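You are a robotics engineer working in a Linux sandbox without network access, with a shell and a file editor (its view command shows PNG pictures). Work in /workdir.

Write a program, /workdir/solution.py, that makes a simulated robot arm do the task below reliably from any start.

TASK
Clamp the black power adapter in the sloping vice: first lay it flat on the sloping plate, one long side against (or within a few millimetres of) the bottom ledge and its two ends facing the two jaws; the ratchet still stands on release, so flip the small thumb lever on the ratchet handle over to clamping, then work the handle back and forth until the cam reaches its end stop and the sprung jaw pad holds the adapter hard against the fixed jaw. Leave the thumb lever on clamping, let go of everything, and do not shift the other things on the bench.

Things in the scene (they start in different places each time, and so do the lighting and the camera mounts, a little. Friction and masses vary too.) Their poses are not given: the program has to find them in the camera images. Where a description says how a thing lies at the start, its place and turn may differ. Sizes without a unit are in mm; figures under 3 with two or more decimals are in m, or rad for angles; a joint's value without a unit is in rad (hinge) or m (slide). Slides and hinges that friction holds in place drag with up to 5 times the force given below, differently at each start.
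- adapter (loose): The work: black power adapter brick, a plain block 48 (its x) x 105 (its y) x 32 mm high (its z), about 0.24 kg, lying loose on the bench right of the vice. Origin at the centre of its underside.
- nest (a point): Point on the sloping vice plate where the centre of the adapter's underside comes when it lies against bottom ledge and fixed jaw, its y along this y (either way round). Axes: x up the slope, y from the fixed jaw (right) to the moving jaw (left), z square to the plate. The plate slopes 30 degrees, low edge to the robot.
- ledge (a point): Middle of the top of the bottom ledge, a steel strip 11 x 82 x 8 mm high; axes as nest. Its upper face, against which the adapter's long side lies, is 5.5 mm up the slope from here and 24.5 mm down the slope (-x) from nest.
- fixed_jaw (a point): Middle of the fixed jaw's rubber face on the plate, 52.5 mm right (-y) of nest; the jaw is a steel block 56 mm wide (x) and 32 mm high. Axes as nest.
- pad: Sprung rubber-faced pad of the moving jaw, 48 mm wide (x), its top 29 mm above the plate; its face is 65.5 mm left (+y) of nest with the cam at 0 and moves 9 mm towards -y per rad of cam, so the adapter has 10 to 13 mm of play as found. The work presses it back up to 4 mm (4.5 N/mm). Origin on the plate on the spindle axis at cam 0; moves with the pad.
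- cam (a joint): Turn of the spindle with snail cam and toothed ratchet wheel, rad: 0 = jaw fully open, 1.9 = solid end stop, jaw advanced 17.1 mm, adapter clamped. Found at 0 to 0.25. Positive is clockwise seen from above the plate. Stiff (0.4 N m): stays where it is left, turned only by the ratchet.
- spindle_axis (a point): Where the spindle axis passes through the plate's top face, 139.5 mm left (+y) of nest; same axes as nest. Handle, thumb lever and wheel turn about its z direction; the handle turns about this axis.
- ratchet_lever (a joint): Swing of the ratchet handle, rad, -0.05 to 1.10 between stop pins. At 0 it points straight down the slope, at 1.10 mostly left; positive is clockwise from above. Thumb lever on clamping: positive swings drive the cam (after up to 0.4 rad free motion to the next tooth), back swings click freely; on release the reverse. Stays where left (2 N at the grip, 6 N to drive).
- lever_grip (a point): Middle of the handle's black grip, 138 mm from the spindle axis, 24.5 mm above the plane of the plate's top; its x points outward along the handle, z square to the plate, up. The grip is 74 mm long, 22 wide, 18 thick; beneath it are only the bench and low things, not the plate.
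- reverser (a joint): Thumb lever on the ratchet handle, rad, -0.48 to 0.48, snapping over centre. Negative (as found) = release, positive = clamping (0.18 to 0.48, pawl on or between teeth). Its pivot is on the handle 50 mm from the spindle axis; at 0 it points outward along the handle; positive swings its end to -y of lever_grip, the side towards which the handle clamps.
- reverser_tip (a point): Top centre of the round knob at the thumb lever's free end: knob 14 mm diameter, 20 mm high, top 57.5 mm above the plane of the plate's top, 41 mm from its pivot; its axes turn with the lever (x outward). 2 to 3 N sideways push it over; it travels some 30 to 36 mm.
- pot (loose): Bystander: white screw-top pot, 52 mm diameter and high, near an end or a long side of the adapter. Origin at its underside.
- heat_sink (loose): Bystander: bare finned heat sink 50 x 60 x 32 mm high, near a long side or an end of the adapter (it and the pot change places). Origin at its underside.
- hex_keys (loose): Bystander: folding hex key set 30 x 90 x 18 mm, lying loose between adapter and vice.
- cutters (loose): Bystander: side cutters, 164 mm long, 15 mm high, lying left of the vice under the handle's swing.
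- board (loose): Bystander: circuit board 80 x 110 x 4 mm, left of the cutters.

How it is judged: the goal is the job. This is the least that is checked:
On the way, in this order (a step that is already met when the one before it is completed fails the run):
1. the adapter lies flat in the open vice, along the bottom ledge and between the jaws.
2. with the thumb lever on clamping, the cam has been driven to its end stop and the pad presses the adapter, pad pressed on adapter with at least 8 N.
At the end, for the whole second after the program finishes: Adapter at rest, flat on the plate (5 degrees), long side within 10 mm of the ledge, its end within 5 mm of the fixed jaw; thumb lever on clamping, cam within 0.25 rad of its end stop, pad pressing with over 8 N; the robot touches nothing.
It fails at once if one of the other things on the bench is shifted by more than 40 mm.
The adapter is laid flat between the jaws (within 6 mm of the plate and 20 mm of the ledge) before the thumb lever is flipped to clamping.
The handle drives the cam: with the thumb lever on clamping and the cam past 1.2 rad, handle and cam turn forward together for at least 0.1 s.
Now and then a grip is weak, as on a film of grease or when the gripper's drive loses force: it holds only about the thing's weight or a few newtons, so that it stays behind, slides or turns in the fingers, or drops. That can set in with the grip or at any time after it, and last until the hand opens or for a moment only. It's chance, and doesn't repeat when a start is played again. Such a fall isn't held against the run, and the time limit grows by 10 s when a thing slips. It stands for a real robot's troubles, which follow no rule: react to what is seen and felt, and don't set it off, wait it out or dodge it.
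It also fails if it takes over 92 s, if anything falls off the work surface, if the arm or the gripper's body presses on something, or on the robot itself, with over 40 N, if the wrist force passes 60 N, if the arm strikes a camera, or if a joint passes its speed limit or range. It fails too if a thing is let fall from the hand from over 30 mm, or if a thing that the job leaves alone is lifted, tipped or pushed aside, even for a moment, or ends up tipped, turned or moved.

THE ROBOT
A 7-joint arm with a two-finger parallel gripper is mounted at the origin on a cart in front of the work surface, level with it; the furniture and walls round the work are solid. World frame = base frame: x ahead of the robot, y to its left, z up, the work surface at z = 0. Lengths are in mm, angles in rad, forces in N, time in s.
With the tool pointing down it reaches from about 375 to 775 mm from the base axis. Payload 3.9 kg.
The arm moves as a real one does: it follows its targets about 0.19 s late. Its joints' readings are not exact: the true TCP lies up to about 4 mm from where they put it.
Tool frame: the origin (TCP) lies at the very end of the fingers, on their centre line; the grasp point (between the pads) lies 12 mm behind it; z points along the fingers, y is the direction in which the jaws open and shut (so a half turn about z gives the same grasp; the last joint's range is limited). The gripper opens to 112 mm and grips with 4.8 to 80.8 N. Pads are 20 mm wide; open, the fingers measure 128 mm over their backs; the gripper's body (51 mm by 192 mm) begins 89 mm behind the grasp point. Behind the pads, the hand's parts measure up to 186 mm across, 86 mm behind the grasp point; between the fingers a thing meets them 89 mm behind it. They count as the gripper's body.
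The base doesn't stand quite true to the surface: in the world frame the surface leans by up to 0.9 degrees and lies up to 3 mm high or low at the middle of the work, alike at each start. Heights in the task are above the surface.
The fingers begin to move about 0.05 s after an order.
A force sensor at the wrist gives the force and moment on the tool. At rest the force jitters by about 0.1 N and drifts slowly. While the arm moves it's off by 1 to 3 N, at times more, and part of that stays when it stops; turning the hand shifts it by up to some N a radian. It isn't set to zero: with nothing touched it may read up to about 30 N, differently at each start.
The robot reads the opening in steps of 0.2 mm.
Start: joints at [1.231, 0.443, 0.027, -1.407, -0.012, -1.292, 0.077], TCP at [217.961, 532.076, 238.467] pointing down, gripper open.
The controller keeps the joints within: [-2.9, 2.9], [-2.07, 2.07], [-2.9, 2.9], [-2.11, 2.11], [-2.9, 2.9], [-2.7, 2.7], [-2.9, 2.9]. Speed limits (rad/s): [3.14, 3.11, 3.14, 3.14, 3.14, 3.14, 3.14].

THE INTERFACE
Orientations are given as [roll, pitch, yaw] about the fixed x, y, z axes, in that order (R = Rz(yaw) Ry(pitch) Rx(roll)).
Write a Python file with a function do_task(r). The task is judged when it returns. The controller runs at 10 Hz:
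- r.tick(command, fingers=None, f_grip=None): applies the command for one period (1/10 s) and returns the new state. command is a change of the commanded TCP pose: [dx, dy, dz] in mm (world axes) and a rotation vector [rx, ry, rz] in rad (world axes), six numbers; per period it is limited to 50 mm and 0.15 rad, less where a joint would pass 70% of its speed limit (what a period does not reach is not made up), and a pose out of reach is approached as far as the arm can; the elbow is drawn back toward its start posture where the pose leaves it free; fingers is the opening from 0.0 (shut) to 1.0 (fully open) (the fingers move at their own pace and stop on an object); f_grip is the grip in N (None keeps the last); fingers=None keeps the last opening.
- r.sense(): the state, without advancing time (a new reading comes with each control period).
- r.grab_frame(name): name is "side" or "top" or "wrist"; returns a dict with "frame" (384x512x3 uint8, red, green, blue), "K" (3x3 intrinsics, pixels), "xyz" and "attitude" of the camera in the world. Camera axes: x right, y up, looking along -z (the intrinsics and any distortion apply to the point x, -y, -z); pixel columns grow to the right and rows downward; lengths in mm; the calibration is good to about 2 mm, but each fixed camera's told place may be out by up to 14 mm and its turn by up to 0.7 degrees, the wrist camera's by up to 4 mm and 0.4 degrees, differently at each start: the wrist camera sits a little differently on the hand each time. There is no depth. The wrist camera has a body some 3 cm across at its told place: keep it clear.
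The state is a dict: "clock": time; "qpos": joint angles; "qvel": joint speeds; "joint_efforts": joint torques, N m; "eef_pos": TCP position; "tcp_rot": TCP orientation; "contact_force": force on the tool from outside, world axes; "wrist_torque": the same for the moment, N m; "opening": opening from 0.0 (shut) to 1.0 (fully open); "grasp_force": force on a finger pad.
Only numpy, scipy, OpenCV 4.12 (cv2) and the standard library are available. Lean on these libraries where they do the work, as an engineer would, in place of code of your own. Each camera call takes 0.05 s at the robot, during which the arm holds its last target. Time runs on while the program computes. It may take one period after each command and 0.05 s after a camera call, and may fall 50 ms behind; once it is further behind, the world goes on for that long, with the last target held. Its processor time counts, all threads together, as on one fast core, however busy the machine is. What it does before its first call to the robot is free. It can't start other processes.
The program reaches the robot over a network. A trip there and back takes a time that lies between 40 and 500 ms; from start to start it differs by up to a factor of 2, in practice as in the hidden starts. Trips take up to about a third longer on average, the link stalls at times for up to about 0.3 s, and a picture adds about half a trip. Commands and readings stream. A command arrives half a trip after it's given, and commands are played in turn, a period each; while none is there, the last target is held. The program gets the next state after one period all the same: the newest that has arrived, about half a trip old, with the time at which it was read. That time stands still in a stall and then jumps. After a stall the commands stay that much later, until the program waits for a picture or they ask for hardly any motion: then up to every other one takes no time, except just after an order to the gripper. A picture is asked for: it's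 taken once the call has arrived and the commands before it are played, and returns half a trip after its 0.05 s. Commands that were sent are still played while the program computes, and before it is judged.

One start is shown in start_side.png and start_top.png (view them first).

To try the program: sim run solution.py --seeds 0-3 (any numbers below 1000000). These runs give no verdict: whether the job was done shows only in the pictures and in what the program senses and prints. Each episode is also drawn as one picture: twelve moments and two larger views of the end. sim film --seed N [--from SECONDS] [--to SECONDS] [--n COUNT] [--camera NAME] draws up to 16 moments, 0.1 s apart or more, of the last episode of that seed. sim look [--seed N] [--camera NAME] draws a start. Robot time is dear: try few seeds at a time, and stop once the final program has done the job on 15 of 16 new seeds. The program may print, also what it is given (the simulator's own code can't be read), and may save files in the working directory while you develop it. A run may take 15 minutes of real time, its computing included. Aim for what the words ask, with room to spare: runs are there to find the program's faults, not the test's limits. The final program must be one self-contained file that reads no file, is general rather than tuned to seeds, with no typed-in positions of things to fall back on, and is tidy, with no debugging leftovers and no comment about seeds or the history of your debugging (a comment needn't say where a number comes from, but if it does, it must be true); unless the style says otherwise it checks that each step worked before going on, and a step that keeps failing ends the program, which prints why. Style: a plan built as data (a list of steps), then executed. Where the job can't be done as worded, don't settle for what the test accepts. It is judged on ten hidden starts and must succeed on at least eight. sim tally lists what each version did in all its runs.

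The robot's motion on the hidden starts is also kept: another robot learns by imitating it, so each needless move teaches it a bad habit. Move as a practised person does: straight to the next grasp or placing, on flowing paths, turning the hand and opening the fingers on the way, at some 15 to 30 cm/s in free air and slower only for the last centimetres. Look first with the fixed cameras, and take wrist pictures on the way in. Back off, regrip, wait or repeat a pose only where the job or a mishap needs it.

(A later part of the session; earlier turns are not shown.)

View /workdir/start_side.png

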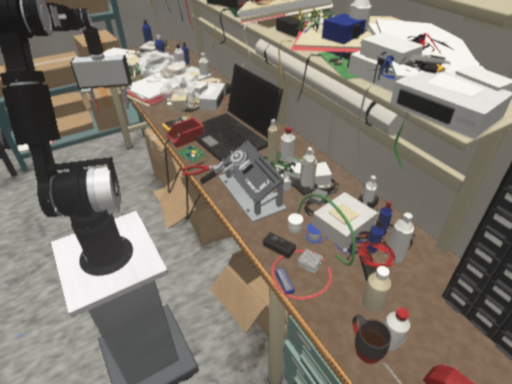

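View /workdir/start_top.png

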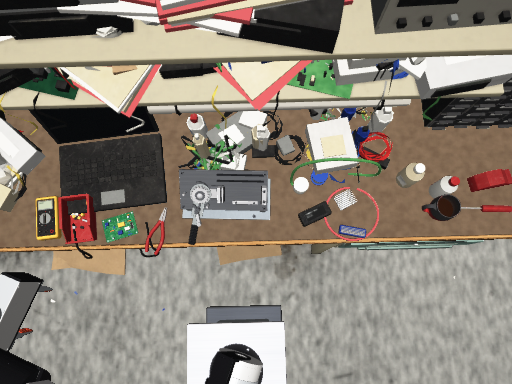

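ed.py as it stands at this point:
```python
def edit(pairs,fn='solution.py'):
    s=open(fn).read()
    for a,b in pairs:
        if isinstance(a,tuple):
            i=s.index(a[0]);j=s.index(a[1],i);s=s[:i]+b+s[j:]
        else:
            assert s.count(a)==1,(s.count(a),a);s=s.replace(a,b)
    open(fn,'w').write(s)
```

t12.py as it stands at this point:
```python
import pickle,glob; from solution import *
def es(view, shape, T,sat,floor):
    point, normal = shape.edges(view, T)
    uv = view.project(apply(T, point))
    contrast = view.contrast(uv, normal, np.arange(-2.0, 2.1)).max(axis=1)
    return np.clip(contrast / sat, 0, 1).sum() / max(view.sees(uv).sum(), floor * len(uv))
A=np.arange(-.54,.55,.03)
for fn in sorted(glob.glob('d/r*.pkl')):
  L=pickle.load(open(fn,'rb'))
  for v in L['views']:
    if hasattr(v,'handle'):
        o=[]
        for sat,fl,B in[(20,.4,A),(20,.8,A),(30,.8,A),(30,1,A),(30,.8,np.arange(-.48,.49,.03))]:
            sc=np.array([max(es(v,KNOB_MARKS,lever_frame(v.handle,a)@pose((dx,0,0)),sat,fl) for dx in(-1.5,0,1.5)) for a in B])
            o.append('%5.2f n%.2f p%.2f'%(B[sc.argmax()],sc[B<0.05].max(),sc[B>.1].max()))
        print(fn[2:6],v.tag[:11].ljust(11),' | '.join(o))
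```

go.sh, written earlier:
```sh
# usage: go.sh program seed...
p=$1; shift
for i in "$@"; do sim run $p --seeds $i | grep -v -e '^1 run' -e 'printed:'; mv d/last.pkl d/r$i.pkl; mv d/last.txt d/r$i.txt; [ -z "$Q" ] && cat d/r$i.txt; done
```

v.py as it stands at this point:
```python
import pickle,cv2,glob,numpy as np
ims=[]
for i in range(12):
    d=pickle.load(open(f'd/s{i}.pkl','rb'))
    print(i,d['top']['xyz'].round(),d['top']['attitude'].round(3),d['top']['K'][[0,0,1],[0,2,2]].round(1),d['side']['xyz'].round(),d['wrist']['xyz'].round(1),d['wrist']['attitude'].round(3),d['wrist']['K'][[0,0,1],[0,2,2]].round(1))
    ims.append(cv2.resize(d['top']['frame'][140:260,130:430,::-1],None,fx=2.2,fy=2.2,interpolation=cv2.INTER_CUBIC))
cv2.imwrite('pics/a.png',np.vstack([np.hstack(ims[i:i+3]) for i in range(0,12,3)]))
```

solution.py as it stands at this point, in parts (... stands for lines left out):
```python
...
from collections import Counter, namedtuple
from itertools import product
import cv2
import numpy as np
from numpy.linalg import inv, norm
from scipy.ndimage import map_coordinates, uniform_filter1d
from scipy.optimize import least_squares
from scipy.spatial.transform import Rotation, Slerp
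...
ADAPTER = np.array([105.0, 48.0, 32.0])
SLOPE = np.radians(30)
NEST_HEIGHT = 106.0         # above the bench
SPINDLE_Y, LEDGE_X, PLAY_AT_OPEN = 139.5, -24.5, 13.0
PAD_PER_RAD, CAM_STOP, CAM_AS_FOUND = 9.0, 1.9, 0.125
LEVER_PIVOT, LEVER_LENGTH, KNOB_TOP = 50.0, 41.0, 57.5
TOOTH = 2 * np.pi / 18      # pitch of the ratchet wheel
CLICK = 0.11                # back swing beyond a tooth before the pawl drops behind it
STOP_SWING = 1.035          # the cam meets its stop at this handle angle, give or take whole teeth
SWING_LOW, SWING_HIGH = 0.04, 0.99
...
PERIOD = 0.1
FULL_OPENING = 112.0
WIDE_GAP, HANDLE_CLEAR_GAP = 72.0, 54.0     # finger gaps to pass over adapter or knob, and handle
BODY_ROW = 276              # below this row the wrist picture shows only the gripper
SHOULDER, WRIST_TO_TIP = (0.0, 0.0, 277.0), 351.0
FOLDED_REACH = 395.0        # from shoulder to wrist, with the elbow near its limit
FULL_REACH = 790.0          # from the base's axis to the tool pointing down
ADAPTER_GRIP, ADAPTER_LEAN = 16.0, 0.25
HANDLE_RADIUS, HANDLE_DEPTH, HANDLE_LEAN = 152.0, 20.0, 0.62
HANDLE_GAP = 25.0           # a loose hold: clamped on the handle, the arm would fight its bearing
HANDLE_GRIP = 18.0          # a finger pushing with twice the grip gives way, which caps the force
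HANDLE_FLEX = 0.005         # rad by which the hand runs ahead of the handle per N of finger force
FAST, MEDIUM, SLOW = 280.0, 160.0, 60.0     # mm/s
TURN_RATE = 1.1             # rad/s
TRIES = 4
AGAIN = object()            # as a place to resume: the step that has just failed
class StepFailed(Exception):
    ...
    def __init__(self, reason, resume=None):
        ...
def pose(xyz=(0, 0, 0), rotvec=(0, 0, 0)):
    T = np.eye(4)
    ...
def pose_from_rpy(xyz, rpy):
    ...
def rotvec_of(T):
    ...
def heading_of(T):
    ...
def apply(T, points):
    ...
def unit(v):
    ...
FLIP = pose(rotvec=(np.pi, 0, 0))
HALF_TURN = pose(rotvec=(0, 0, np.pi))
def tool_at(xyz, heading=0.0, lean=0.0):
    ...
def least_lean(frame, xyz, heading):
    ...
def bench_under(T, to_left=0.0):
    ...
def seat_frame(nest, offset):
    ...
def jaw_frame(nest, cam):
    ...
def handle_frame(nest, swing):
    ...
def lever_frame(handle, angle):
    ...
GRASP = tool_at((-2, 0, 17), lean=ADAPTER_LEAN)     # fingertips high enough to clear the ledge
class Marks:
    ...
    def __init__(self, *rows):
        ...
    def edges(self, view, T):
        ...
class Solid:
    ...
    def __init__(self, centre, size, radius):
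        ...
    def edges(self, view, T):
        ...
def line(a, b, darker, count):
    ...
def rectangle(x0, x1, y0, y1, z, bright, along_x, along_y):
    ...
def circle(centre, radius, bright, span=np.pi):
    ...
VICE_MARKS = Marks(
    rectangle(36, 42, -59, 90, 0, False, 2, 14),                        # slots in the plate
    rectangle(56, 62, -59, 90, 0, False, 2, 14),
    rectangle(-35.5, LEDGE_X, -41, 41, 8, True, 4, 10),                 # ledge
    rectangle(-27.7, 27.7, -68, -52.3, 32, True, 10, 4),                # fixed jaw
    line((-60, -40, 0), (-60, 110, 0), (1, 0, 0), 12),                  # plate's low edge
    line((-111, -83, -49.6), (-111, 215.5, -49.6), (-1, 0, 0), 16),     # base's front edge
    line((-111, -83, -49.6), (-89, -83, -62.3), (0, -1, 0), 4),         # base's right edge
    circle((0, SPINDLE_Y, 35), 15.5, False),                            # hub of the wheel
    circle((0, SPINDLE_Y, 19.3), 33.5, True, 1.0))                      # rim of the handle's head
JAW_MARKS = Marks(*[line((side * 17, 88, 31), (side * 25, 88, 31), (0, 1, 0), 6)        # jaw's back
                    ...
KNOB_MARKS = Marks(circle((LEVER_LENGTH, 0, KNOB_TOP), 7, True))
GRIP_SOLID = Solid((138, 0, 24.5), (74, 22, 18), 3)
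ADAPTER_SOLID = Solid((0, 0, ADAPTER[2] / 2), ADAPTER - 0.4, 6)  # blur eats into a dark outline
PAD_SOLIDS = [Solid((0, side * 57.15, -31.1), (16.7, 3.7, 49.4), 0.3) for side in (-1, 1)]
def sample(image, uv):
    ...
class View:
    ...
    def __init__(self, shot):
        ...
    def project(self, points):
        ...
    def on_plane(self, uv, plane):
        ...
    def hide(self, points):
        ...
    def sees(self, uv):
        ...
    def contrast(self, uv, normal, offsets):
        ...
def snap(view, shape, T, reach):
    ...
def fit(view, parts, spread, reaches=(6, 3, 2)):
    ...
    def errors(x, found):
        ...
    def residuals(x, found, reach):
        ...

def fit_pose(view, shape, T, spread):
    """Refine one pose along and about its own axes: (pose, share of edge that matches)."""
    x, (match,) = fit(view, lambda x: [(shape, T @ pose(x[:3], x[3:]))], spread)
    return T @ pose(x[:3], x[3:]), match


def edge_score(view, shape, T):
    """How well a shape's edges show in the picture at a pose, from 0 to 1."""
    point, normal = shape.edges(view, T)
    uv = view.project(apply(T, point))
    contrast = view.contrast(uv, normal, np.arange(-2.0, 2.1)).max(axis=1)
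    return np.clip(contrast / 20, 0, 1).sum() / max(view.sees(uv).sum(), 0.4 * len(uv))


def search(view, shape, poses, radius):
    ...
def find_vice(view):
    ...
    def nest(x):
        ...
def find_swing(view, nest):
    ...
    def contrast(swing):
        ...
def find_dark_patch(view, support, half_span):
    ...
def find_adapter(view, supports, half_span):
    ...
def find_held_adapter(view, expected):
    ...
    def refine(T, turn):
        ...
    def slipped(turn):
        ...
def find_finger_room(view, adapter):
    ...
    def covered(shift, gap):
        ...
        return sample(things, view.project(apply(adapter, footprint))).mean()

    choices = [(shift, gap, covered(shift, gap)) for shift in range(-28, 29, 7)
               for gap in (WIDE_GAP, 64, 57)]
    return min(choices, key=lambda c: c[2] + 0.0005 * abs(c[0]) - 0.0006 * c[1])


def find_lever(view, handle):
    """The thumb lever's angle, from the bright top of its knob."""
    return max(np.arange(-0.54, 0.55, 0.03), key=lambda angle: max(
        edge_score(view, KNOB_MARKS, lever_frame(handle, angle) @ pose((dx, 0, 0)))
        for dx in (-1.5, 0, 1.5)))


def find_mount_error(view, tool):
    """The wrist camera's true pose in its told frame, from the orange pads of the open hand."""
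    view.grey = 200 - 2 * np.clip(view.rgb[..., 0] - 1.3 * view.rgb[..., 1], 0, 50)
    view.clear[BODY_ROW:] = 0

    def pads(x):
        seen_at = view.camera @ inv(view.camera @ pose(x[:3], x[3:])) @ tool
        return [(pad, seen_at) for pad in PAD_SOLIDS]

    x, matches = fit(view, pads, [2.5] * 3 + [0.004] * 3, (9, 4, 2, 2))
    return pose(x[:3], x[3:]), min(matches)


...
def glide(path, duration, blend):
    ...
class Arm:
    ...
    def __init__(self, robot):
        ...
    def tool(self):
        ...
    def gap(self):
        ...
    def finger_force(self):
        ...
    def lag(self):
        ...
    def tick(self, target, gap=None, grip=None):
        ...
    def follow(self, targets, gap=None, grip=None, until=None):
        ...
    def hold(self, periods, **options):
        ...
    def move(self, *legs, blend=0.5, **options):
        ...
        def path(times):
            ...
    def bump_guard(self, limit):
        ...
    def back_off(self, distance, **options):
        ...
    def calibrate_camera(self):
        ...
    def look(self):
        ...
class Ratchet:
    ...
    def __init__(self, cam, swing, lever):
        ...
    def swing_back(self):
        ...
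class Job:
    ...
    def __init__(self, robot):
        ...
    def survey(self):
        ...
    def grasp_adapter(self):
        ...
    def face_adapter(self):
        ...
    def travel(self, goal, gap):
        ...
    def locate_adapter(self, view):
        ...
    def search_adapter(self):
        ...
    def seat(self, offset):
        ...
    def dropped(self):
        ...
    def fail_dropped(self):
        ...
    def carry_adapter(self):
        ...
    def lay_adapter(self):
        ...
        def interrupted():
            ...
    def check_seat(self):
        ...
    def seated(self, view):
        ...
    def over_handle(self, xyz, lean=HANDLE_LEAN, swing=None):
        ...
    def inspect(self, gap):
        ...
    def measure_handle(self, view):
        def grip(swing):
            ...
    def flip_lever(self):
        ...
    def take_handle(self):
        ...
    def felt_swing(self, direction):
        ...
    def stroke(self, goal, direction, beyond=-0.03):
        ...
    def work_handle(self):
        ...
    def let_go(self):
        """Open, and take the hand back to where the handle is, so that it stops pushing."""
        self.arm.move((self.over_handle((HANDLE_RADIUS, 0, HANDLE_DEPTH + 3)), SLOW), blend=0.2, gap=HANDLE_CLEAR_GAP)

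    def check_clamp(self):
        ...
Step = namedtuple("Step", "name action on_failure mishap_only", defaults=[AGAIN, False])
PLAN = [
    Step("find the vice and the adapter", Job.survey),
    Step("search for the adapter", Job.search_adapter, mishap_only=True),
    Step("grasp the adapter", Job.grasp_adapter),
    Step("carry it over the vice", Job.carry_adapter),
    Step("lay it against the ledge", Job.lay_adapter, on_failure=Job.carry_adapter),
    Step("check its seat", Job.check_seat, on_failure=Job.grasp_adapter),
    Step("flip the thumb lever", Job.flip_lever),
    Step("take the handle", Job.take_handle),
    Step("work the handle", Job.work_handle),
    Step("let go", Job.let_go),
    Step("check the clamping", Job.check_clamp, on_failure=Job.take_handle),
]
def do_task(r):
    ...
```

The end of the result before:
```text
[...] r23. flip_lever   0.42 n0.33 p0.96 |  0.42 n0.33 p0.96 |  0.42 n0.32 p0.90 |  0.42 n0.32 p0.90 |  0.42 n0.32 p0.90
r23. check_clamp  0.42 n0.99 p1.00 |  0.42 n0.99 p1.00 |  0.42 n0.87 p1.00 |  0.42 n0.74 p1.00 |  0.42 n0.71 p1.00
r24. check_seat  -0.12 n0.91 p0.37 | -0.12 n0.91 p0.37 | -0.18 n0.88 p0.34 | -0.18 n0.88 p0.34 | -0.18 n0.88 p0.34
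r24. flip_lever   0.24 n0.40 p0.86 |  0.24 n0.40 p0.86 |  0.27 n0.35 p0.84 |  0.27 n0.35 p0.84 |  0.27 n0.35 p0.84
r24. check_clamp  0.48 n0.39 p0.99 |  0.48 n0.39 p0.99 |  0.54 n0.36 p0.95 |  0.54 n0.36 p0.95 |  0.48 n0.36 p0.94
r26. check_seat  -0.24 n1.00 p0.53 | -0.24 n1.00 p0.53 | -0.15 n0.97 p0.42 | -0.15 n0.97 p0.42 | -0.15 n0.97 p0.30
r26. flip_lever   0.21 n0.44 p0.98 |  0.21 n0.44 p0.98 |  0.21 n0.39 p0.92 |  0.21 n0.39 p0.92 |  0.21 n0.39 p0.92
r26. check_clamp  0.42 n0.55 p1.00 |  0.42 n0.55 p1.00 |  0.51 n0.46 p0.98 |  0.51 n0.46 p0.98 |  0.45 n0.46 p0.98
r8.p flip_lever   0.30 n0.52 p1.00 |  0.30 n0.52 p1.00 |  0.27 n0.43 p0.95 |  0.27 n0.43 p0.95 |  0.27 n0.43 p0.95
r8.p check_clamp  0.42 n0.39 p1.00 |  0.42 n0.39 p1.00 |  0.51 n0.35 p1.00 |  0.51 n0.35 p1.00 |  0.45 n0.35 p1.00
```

```bash
cd /workdir && grep ratchet d/r*.txt
cat > e.py <<'X'
from ed import edit
edit([
('''def edge_score(view, shape, T):
    """How well a shape's edges show in the picture at a pose, from 0 to 1."""''',
'''def edge_score(view, shape, T, full_contrast=20):
    """How well a shape's edges show in the picture at a pose, from 0 to 1."""'''),
('''    return np.clip(contrast / 20, 0, 1).sum() / max(view.sees(uv).sum(), 0.4 * len(uv))''',
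'''    return np.clip(contrast / full_contrast, 0, 1).sum() / max(view.sees(uv).sum(), 0.4 * len(uv))'''),
('''    return max(np.arange(-0.54, 0.55, 0.03), key=lambda angle: max(
        edge_score(view, KNOB_MARKS, lever_frame(handle, angle) @ pose((dx, 0, 0)))''',
'''    return max(np.arange(-0.48, 0.49, 0.03), key=lambda angle: max(
        edge_score(view, KNOB_MARKS, lever_frame(handle, angle) @ pose((dx, 0, 0)), 30)'''),
('''        self.arm.move((self.over_handle((HANDLE_RADIUS, 0, HANDLE_DEPTH + 3)), SLOW), blend=0.2, gap=HANDLE_CLEAR_GAP)''',
'''        at_handle = self.over_handle((HANDLE_RADIUS, 0, HANDLE_DEPTH + 3))
        self.arm.move((at_handle, SLOW), blend=0.2, gap=HANDLE_CLEAR_GAP)'''),
])
X
python3 e.py; sed -i 's/for sat,fl,B in.*/for sat,fl,B in[(30,.4,np.arange(-.48,.49,.03))]:/' t12.py; python3 t12.py | awk '{print}' | grep -e r23 -e r19 -e r13; awk 'length>102{print FILENAME":"FNR": "length}' solution.py; python3 -m pyflakes solution.py
```

```text
d/r12.txt:   ratchet lever 0.21 free 0.27 est 0.34 stop 3.13
d/r13.txt:   ratchet lever 0.42 free 0.15 est 0.13 stop 2.43
d/r18.txt:   ratchet lever 0.18 free 0.28 est 0.37 stop 3.13
d/r19.txt:   ratchet lever 0.39 free 0.17 est 0.16 stop 2.78
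d/r22.txt:   ratchet lever 0.15 free 0.38 est 0.40 stop 2.43
d/r22.txt:   ratchet lever 0.24 free 0.27 est 0.31 stop 1.73
d/r23.txt:   ratchet lever 0.42 free 0.14 est 0.13 stop 2.43
d/r24.txt:   ratchet lever 0.24 free 0.24 est 0.31 stop 2.43
d/r26.txt:   ratchet lever 0.21 free 0.27 est 0.34 stop 2.78
r13. check_seat  -0.36 n0.94 p0.63
r13. flip_lever   0.39 n0.30 p0.90
r13. check_clamp  0.45 n0.35 p0.98
r19. check_seat  -0.33 n0.89 p0.22
r19. flip_lever   0.42 n0.60 p0.94
r19. check_clamp  0.45 n0.46 p1.00
r23. check_seat  -0.36 n0.98 p0.40
r23. flip_lever   0.42 n0.32 p0.90
r23. check_clamp  0.42 n0.71 p1.00
```

```bash
cd /workdir && sim run solution.py --seeds 100-103
```

```text
seed 100: ran (33.92 s, 0.35 s of it while the program computed)
  peaks (forces smoothed over 0.04 s; joint_speed as a share of its limit): {'wrist_N': 24.9, 'joint_speed': 0.48}
  printed:
    carry it over the vice: the adapter slipped out of the fingers
    Adapter clamped, cam seen at 1.87 rad.
seed 101: ran (30.77 s, 0.29 s of it while the program computed)
  peaks (forces smoothed over 0.04 s; joint_speed as a share of its limit): {'wrist_N': 18.95, 'joint_speed': 0.26}
  printed:
    Adapter clamped, cam seen at 1.88 rad.
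seed 102: ran (30.72 s, 0.42 s of it while the program computed)
  peaks (forces smoothed over 0.04 s; joint_speed as a share of its limit): {'wrist_N': 20.43, 'joint_speed': 0.31}
  printed:
    Adapter clamped, cam seen at 1.86 rad.
seed 103: ran (34.25 s, 0.47 s of it while the program computed)
  peaks (forces smoothed over 0.04 s; joint_speed as a share of its limit): {'wrist_N': 21.88, 'joint_speed': 0.37}
  printed:
    flip the thumb lever: the thumb lever is still on release
    Adapter clamped, cam seen at 1.88 rad.
seed 100 drawn, picture: /workdir/pics/film_54_100.png
seed 101 drawn, picture: /workdir/pics/film_54_101.png
seed 102 drawn, picture: /workdir/pics/film_54_102.png
seed 103 drawn, picture: /workdir/pics/film_54_103.png
4 run
```

View /workdir/pics/film_54_103.png

View /workdir/pics/film_54_100.png

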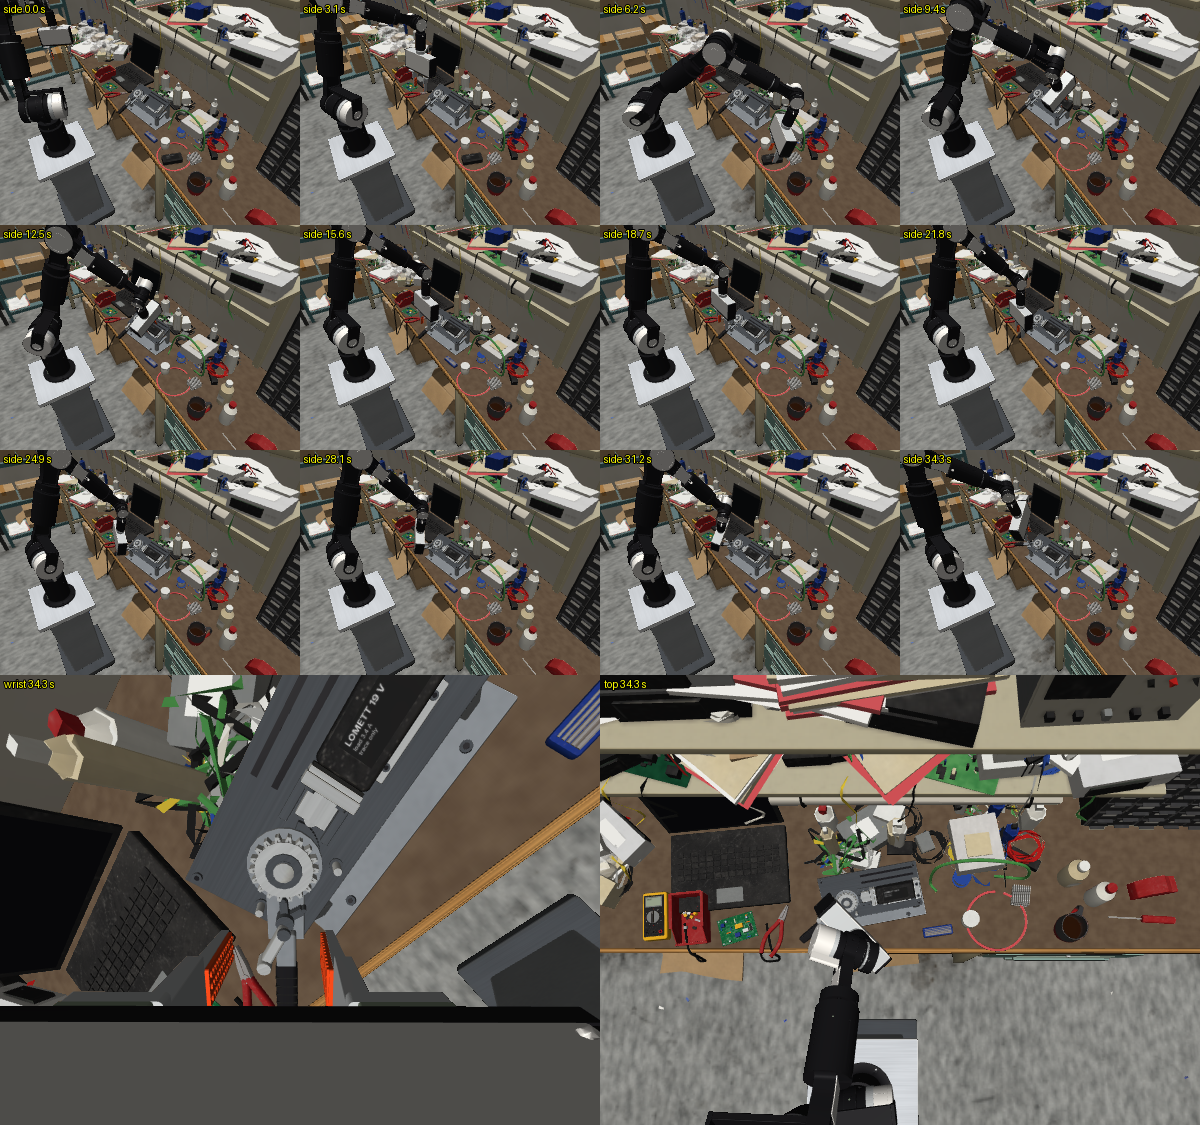

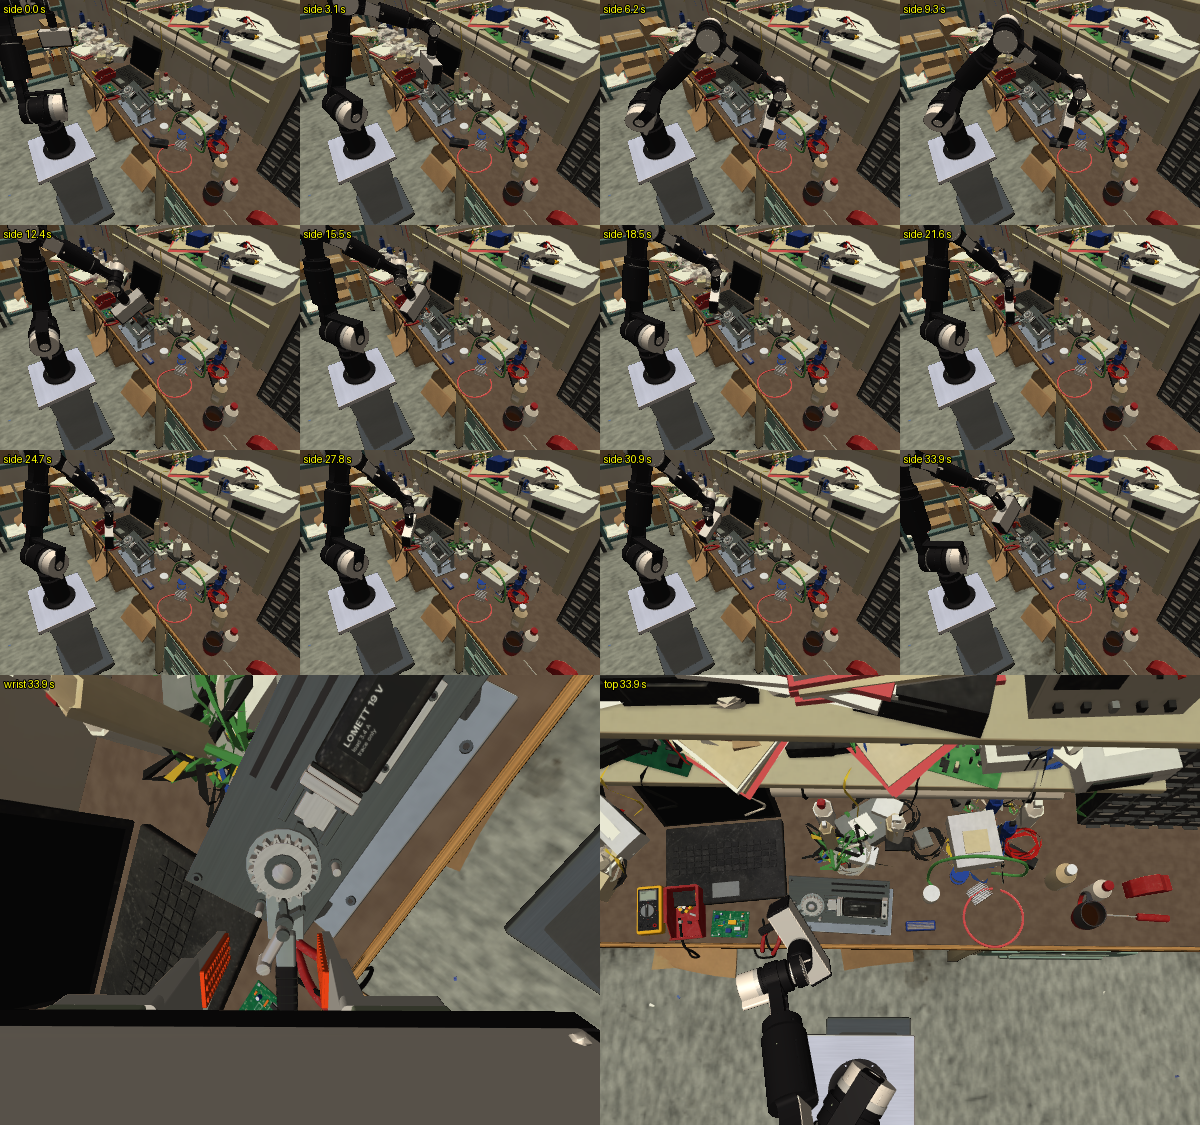

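```bash
cd /workdir && sim film --seed 103 --from 14.4 --to 20.4 --n 16 --camera wrist
```

```text
picture: /workdir/pics/part_2_103.png
```

View /workdir/pics/part_2_103.png

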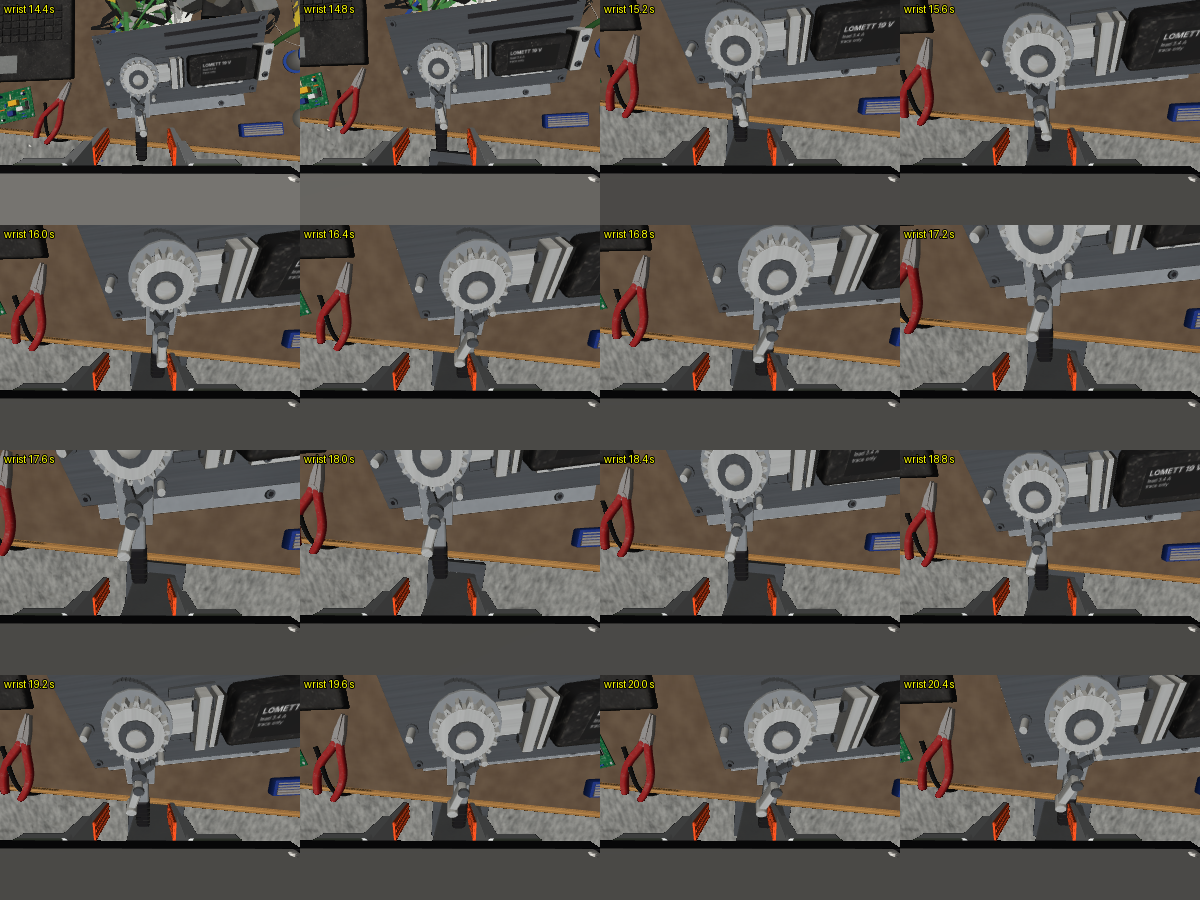

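```bash
cd /workdir && bash go.sh dev.py 103 | grep -v 'fit survey'; cat > t13.py <<'X'
import pickle,sys; from solution import *
ims=[]
for s in sys.argv[1:]:
  L=pickle.load(open(f'd/r{s}.pkl','rb'))
  for v in L['views']:
    if hasattr(v,'handle'):
        A=np.arange(-.48,.49,.03);sc=np.array([max(edge_score(v,KNOB_MARKS,lever_frame(v.handle,a)@pose((dx,0,0)),30) for dx in(-1.5,0,1.5)) for a in A]);print(s,v.tag,sc.round(2))
        im=cv2.resize(v.rgb,None,fx=4,fy=4,interpolation=cv2.INTER_CUBIC)
        for a,c in [(A[sc[:16].argmax()],(255,0,0)),(A[20+sc[20:].argmax()],(0,255,0))]:
            T=lever_frame(v.handle,a)
            for u in v.project(apply(T,KNOB_MARKS.rows[:,:3])): cv2.circle(im,tuple(np.round(u*4+1.5).astype(int)),1,c,-1)
        x,y=(v.project(apply(v.handle,(75,0,50)))*4).astype(int)
        ims.append(im[y-220:y+220,x-200:x+200,::-1])
while len(ims)%4: ims.append(ims[0]*0)
cv2.imwrite('pics/a.png',np.vstack([np.hstack(ims[i:i+4]) for i in range(0,len(ims),4)]))
X
python3 t13.py 103 19 24
```

View /workdir/pics/a.png

```text
seed 103: ran (34.28 s, 0.44 s of it while the program computed)
  peaks (forces smoothed over 0.04 s; joint_speed as a share of its limit): {'wrist_N': 21.64, 'joint_speed': 0.37}
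    flip the thumb lever: the thumb lever is still on release
    Adapter clamped, cam seen at 1.88 rad.
seed 103 drawn, picture: /workdir/pics/film_55_103.png
   patch [ 478.35 -387.68    3.4 ] 0.96
0.0 survey dF 0.0 q4 0.00 nest [573.22 -67.83 106.  ] swing 0.130 cam 0.12 lag [0. 0. 0.]
   fit grasp_adapter ADAPTER_SOLID [ 2.36 -0.8   0.92  0.    0.06 -2.48] [0.99]
   patch [ 479.35 -413.19    0.92] 0.88
   room (0, 72.0, np.float32(0.0))
7.0 grasp_adapter dF 19.1 q4 -1.78 nest [574.22 -93.34 106.  ] swing 0.130 cam 0.12 lag [-0.37  0.42 -1.02]
   fit carry_adapter ADAPTER_SOLID [-0.18  0.03  0.79  0.04 -0.    0.03] [0.81]
   fit carry_adapter ADAPTER_SOLID [-2.53 -0.19 -2.21  0.06 -1.25  0.13] [0.63]
   fit carry_adapter ADAPTER_SOLID [-6.77 -0.02 -1.14  0.03 12.21  0.04] [0.9]
   fit carry_adapter ADAPTER_SOLID [-2.99 -0.02 -1.92  0.03  3.7   0.07] [0.88]
   fit carry_adapter ADAPTER_SOLID [ 0.46 -0.03 -1.13  0.03 -3.16  0.1 ] [0.88]
   fit carry_adapter ADAPTER_SOLID [ 2.91  0.04  2.07  0.03 -6.97  0.04] [0.87]
   fit carry_adapter ADAPTER_SOLID [ 1.39  0.07  5.62  0.02 -8.64  0.01] [0.82]
   fit carry_adapter ADAPTER_SOLID [ 1.91  0.05  9.41 -0.   -9.09  0.04] [0.8]
   fit carry_adapter VICE_MARKS [-0.56 -0.97  2.05  0.48 -1.4   0.48] [0.98]
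10.1 carry_adapter dF 23.5 q4 -1.77 nest [574.07 -90.62 107.5 ] swing 0.130 cam 0.12 lag [ 0.46 -2.34  1.27]
11.9 lay_adapter dF 9.3 q4 -1.90 nest [574.07 -90.62 107.5 ] swing 0.130 cam 0.12 lag [ 0.42 -0.12  1.2 ]
   fit check_seat VICE_MARKS [ 0.99  3.04  0.11 -0.77  0.15  0.31] [0.92]
   fit check_seat JAW_MARKS [-6.58] [0.83]
   fit check_seat GRIP_SOLID [0.91] [0.6]
   lever -0.15 neg 0.97 pos 0.32
   fit check_seat ADAPTER_SOLID [-1.37 -0.47 -0.63 -0.81 -0.99  0.22] [0.81]
   seated True [-4.28 -1.43 -0.69] [-0.66 -0.21 -0.09]
14.2 check_seat dF 2.9 q4 -2.11 nest [574.2  -87.49 108.12] swing 0.126 cam 0.19 lag [-0.94 -2.71  0.47]
   fit flip_lever GRIP_SOLID [0.58] [0.55]
   lever -0.42 neg 0.8 pos 0.87
   FAILED the thumb lever is still on release
17.9 flip_lever dF 2.7 q4 -2.11 nest [574.2  -87.49 108.12] swing 0.136 cam 0.19 lag [ -3.78   0.45 -17.19]
   fit flip_lever GRIP_SOLID [0.07] [0.53]
   lever 0.3 neg 0.67 pos 0.85
21.0 flip_lever dF 7.3 q4 -2.00 nest [574.2  -87.49 108.12] swing 0.167 cam 0.19 lag [1.62 2.52 1.48]
22.3 take_handle dF 0.9 q4 -2.02 nest [574.2  -87.49 108.12] swing 0.167 cam 0.19 lag [-0.33  0.14  0.69]
   ratchet lever 0.30 free 0.20 est 0.25 stop 2.08
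   stroke goal 0.99 cmd 1.065 felt 0.979 gap 25.1 f med 3.3 last 3.7 n 16 False
   stroke goal 0.10 cmd 0.033 felt 0.126 gap 25.1 f med 2.0 last 2.2 n 17 False
   stroke goal 0.99 cmd 1.059 felt 0.979 gap 25.1 f med 3.4 last 3.9 n 17 False
   stroke goal 0.45 cmd 0.386 felt 0.476 gap 25.1 f med 1.8 last 1.9 n 13 False
   stroke goal 1.01 cmd 1.188 felt 1.038 gap 25.1 f med 4.0 last 8.6 n 21 True
30.7 work_handle dF 18.0 q4 -2.02 nest [574.2  -87.49 108.12] swing 1.038 cam 0.19 lag [-8.69 -8.02 -9.06]
31.3 let_go dF 19.0 q4 -2.02 nest [574.2  -87.49 108.12] swing 1.038 cam 0.19 lag [6.47 4.   1.13]
   fit check_clamp VICE_MARKS [ 0.81 -0.45  0.23  0.16 -0.32 -0.01] [0.91]
   fit check_clamp JAW_MARKS [4.6] [0.92]
   fit check_clamp GRIP_SOLID [-1.01] [0.7]
   lever 0.48 neg 0.38 pos 1.0
   fit check_clamp ADAPTER_SOLID [-3.9  -1.14 -0.51 -0.41 -0.11  0.02] [0.92]
   seated True [-3.9  -1.14 -0.51] [-0.41 -0.11  0.02]
32.9 check_clamp dF 2.9 q4 -2.02 nest [574.85 -87.8  108.74] swing 1.031 cam 1.88 lag [0.39 1.14 1.14]
103 check_seat [0.11 0.1  0.12 0.16 0.2  0.26 0.38 0.59 0.83 0.92 0.92 0.93 0.92 0.91
 0.69 0.41 0.3  0.23 0.14 0.07 0.02 0.01 0.03 0.1  0.25 0.28 0.25 0.22
 0.18 0.12 0.08 0.03 0.02]
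103 flip_lever [0.71 0.73 0.77 0.5  0.32 0.28 0.2  0.19 0.11 0.08 0.08 0.04 0.04 0.05
 0.05 0.05 0.04 0.05 0.1  0.16 0.2  0.25 0.33 0.42 0.67 0.76 0.74 0.66
 0.52 0.32 0.23 0.19 0.15]
103 flip_lever [0.71 0.64 0.55 0.51 0.29 0.22 0.15 0.11 0.09 0.06 0.05 0.05 0.05 0.04
 0.06 0.06 0.05 0.04 0.05 0.09 0.11 0.15 0.2  0.26 0.34 0.48 0.76 0.73
 0.71 0.54 0.41 0.25 0.19]
103 check_clamp [0.23 0.27 0.31 0.34 0.36 0.17 0.07 0.05 0.03 0.02 0.02 0.02 0.02 0.04
 0.06 0.05 0.05 0.04 0.03 0.03 0.02 0.03 0.04 0.07 0.15 0.32 0.53 0.66
 0.75 0.86 0.99 0.99 0.99]
19 check_seat [0.69 0.88 0.88 0.88 0.89 0.89 0.89 0.78 0.44 0.29 0.19 0.14 0.09 0.07
 0.07 0.12 0.19 0.21 0.27 0.12 0.07 0.05 0.08 0.18 0.19 0.18 0.19 0.22
 0.2  0.19 0.18 0.16 0.12]
19 flip_lever [0.44 0.56 0.6  0.55 0.41 0.31 0.26 0.25 0.2  0.18 0.12 0.11 0.08 0.07
 0.08 0.06 0.06 0.06 0.06 0.07 0.08 0.14 0.19 0.25 0.34 0.49 0.61 0.77
 0.9  0.93 0.94 0.81 0.53]
19 check_clamp [0.43 0.46 0.43 0.42 0.36 0.2  0.1  0.06 0.03 0.03 0.04 0.04 0.06 0.08
 0.07 0.07 0.06 0.05 0.04 0.03 0.03 0.04 0.05 0.07 0.13 0.22 0.39 0.5
 0.63 0.85 0.99 1.   0.99]
24 check_seat [0.09 0.1  0.13 0.18 0.24 0.32 0.42 0.7  0.87 0.87 0.88 0.87 0.87 0.86
 0.56 0.32 0.24 0.19 0.13 0.07 0.04 0.03 0.05 0.18 0.34 0.31 0.28 0.24
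 0.21 0.15 0.1  0.04 0.03]
24 flip_lever [0.26 0.32 0.35 0.29 0.17 0.12 0.09 0.09 0.06 0.06 0.05 0.05 0.04 0.06
 0.06 0.05 0.09 0.14 0.19 0.23 0.3  0.36 0.49 0.81 0.83 0.84 0.78 0.52
 0.3  0.2  0.16 0.11 0.07]
24 check_clamp [0.3  0.31 0.32 0.34 0.36 0.15 0.06 0.03 0.03 0.02 0.03 0.04 0.06 0.1
 0.09 0.08 0.07 0.06 0.05 0.14 0.2  0.24 0.33 0.43 0.5  0.71 0.73 0.75
 0.77 0.84 0.91 0.94 0.94]
```

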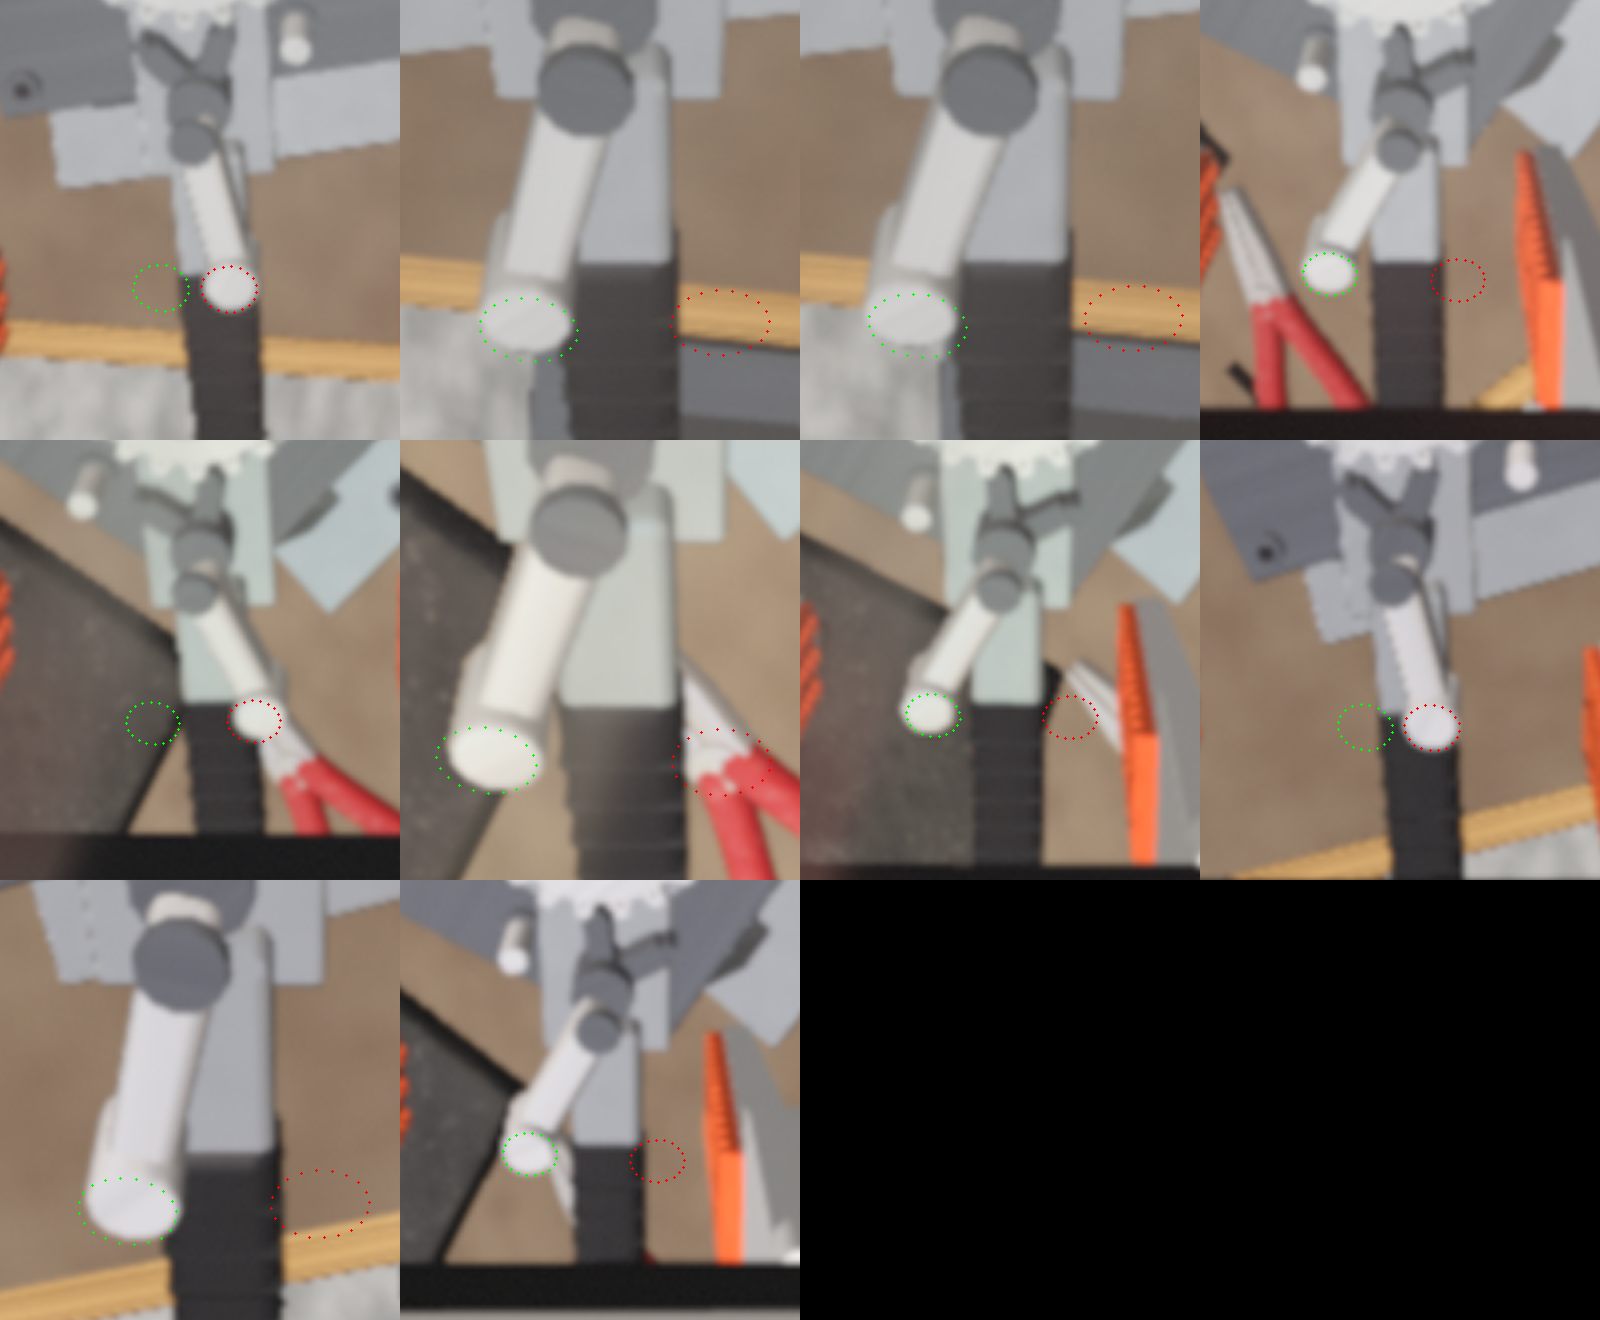

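```bash
cd /workdir && cat > e.py <<'X'
from ed import edit
edit([
('''def edge_score(view, shape, T, full_contrast=20):''','''def edge_score(view, shape, T):'''),
('''np.clip(contrast / full_contrast, 0, 1)''','''np.clip(contrast / 20, 0, 1)'''),
(('def find_lever(','def find_mount_error'),
'''def find_lever(view, handle):
    """The thumb lever's angle, from the round, evenly white top of its knob."""
    whiteness = view.rgb.min(axis=2)
    face = circle((LEVER_LENGTH, 0, KNOB_TOP), 4.5, True)[:, :3]

    def score(angle):
        poses = [lever_frame(handle, angle) @ pose((dx, 0, 0)) for dx in (-1.5, 0, 1.5)]
        return max(edge_score(view, KNOB_MARKS, T)
                   * np.percentile(sample(whiteness, view.project(apply(T, face))), 10)
                   for T in poses)

    return max(np.arange(-0.48, 0.49, 0.03), key=score)


'''),
])
X
python3 e.py; cat > t12.py <<'X'
import pickle,glob,time; from solution import *
B=np.arange(-.48,.49,.03)
face = circle((LEVER_LENGTH, 0, KNOB_TOP), 4.5, True)[:, :3]
for fn in sorted(glob.glob('d/r*.pkl')):
  L=pickle.load(open(fn,'rb'))
  for v in L['views']:
    if hasattr(v,'handle'):
        v.rgb=v.rgb.astype(np.float32);w=v.rgb.min(axis=2)
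        sc=np.array([max(edge_score(v,KNOB_MARKS,T)*np.percentile(sample(w,v.project(apply(T,face))),10) for T in [lever_frame(v.handle,a)@pose((dx,0,0)) for dx in(-1.5,0,1.5)]) for a in B])
        t=time.process_time();a=find_lever(v,v.handle)
        print(fn[2:6],v.tag[:11].ljust(11),'%5.2f n%3.0f p%3.0f  t %.3f'%(a,sc[B<0.05].max(),sc[B>.1].max(),time.process_time()-t))
X
python3 t12.py
```

```text
r1.p flip_lever   0.21 n 41 p160  t 0.031
r1.p let_go       0.48 n 51 p177  t 0.031
r103 check_seat  -0.15 n195 p 30  t 0.029
r103 flip_lever   0.30 n 82 p180  t 0.028
r103 flip_lever   0.33 n 76 p181  t 0.031
r103 check_clamp  0.48 n 38 p202  t 0.031
r12. check_seat  -0.18 n211 p 25  t 0.028
r12. flip_lever   0.24 n 48 p229  t 0.028
r12. check_clamp  0.48 n 37 p208  t 0.028
r13. check_seat  -0.33 n210 p120  t 0.029
r13. flip_lever   0.42 n 36 p198  t 0.029
r13. check_clamp  0.48 n 34 p203  t 0.031
r18. check_seat  -0.15 n189 p 33  t 0.031
r18. flip_lever   0.24 n 41 p179  t 0.029
r18. check_clamp  0.48 n 36 p181  t 0.029
r19. check_seat  -0.39 n201 p 20  t 0.029
r19. flip_lever   0.42 n 64 p208  t 0.029
r19. check_clamp  0.48 n 48 p198  t 0.035
r2.p flip_lever   0.21 n 35 p191  t 0.034
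r2.p check_clamp  0.48 n 31 p190  t 0.028
r22. check_seat  -0.21 n207 p 33  t 0.028
r22. flip_lever   0.21 n 34 p203  t 0.027
r22. check_clamp  0.27 n 30 p205  t 0.027
r22. check_clamp  0.48 n 34 p206  t 0.027
r23. check_seat  -0.33 n208 p 53  t 0.028
r23. flip_lever   0.45 n 35 p192  t 0.027
r23. check_clamp  0.48 n 82 p191  t 0.029
r24. check_seat  -0.18 n188 p 31  t 0.028
r24. flip_lever   0.27 n 37 p182  t 0.029
r24. check_clamp  0.48 n 34 p209  t 0.028
r26. check_seat  -0.18 n197 p 32  t 0.029
r26. flip_lever   0.21 n 44 p187  t 0.028
r26. check_clamp  0.48 n 49 p190  t 0.030
r8.p flip_lever   0.33 n 52 p220  t 0.030
r8.p check_clamp  0.48 n 36 p210  t 0.030
```

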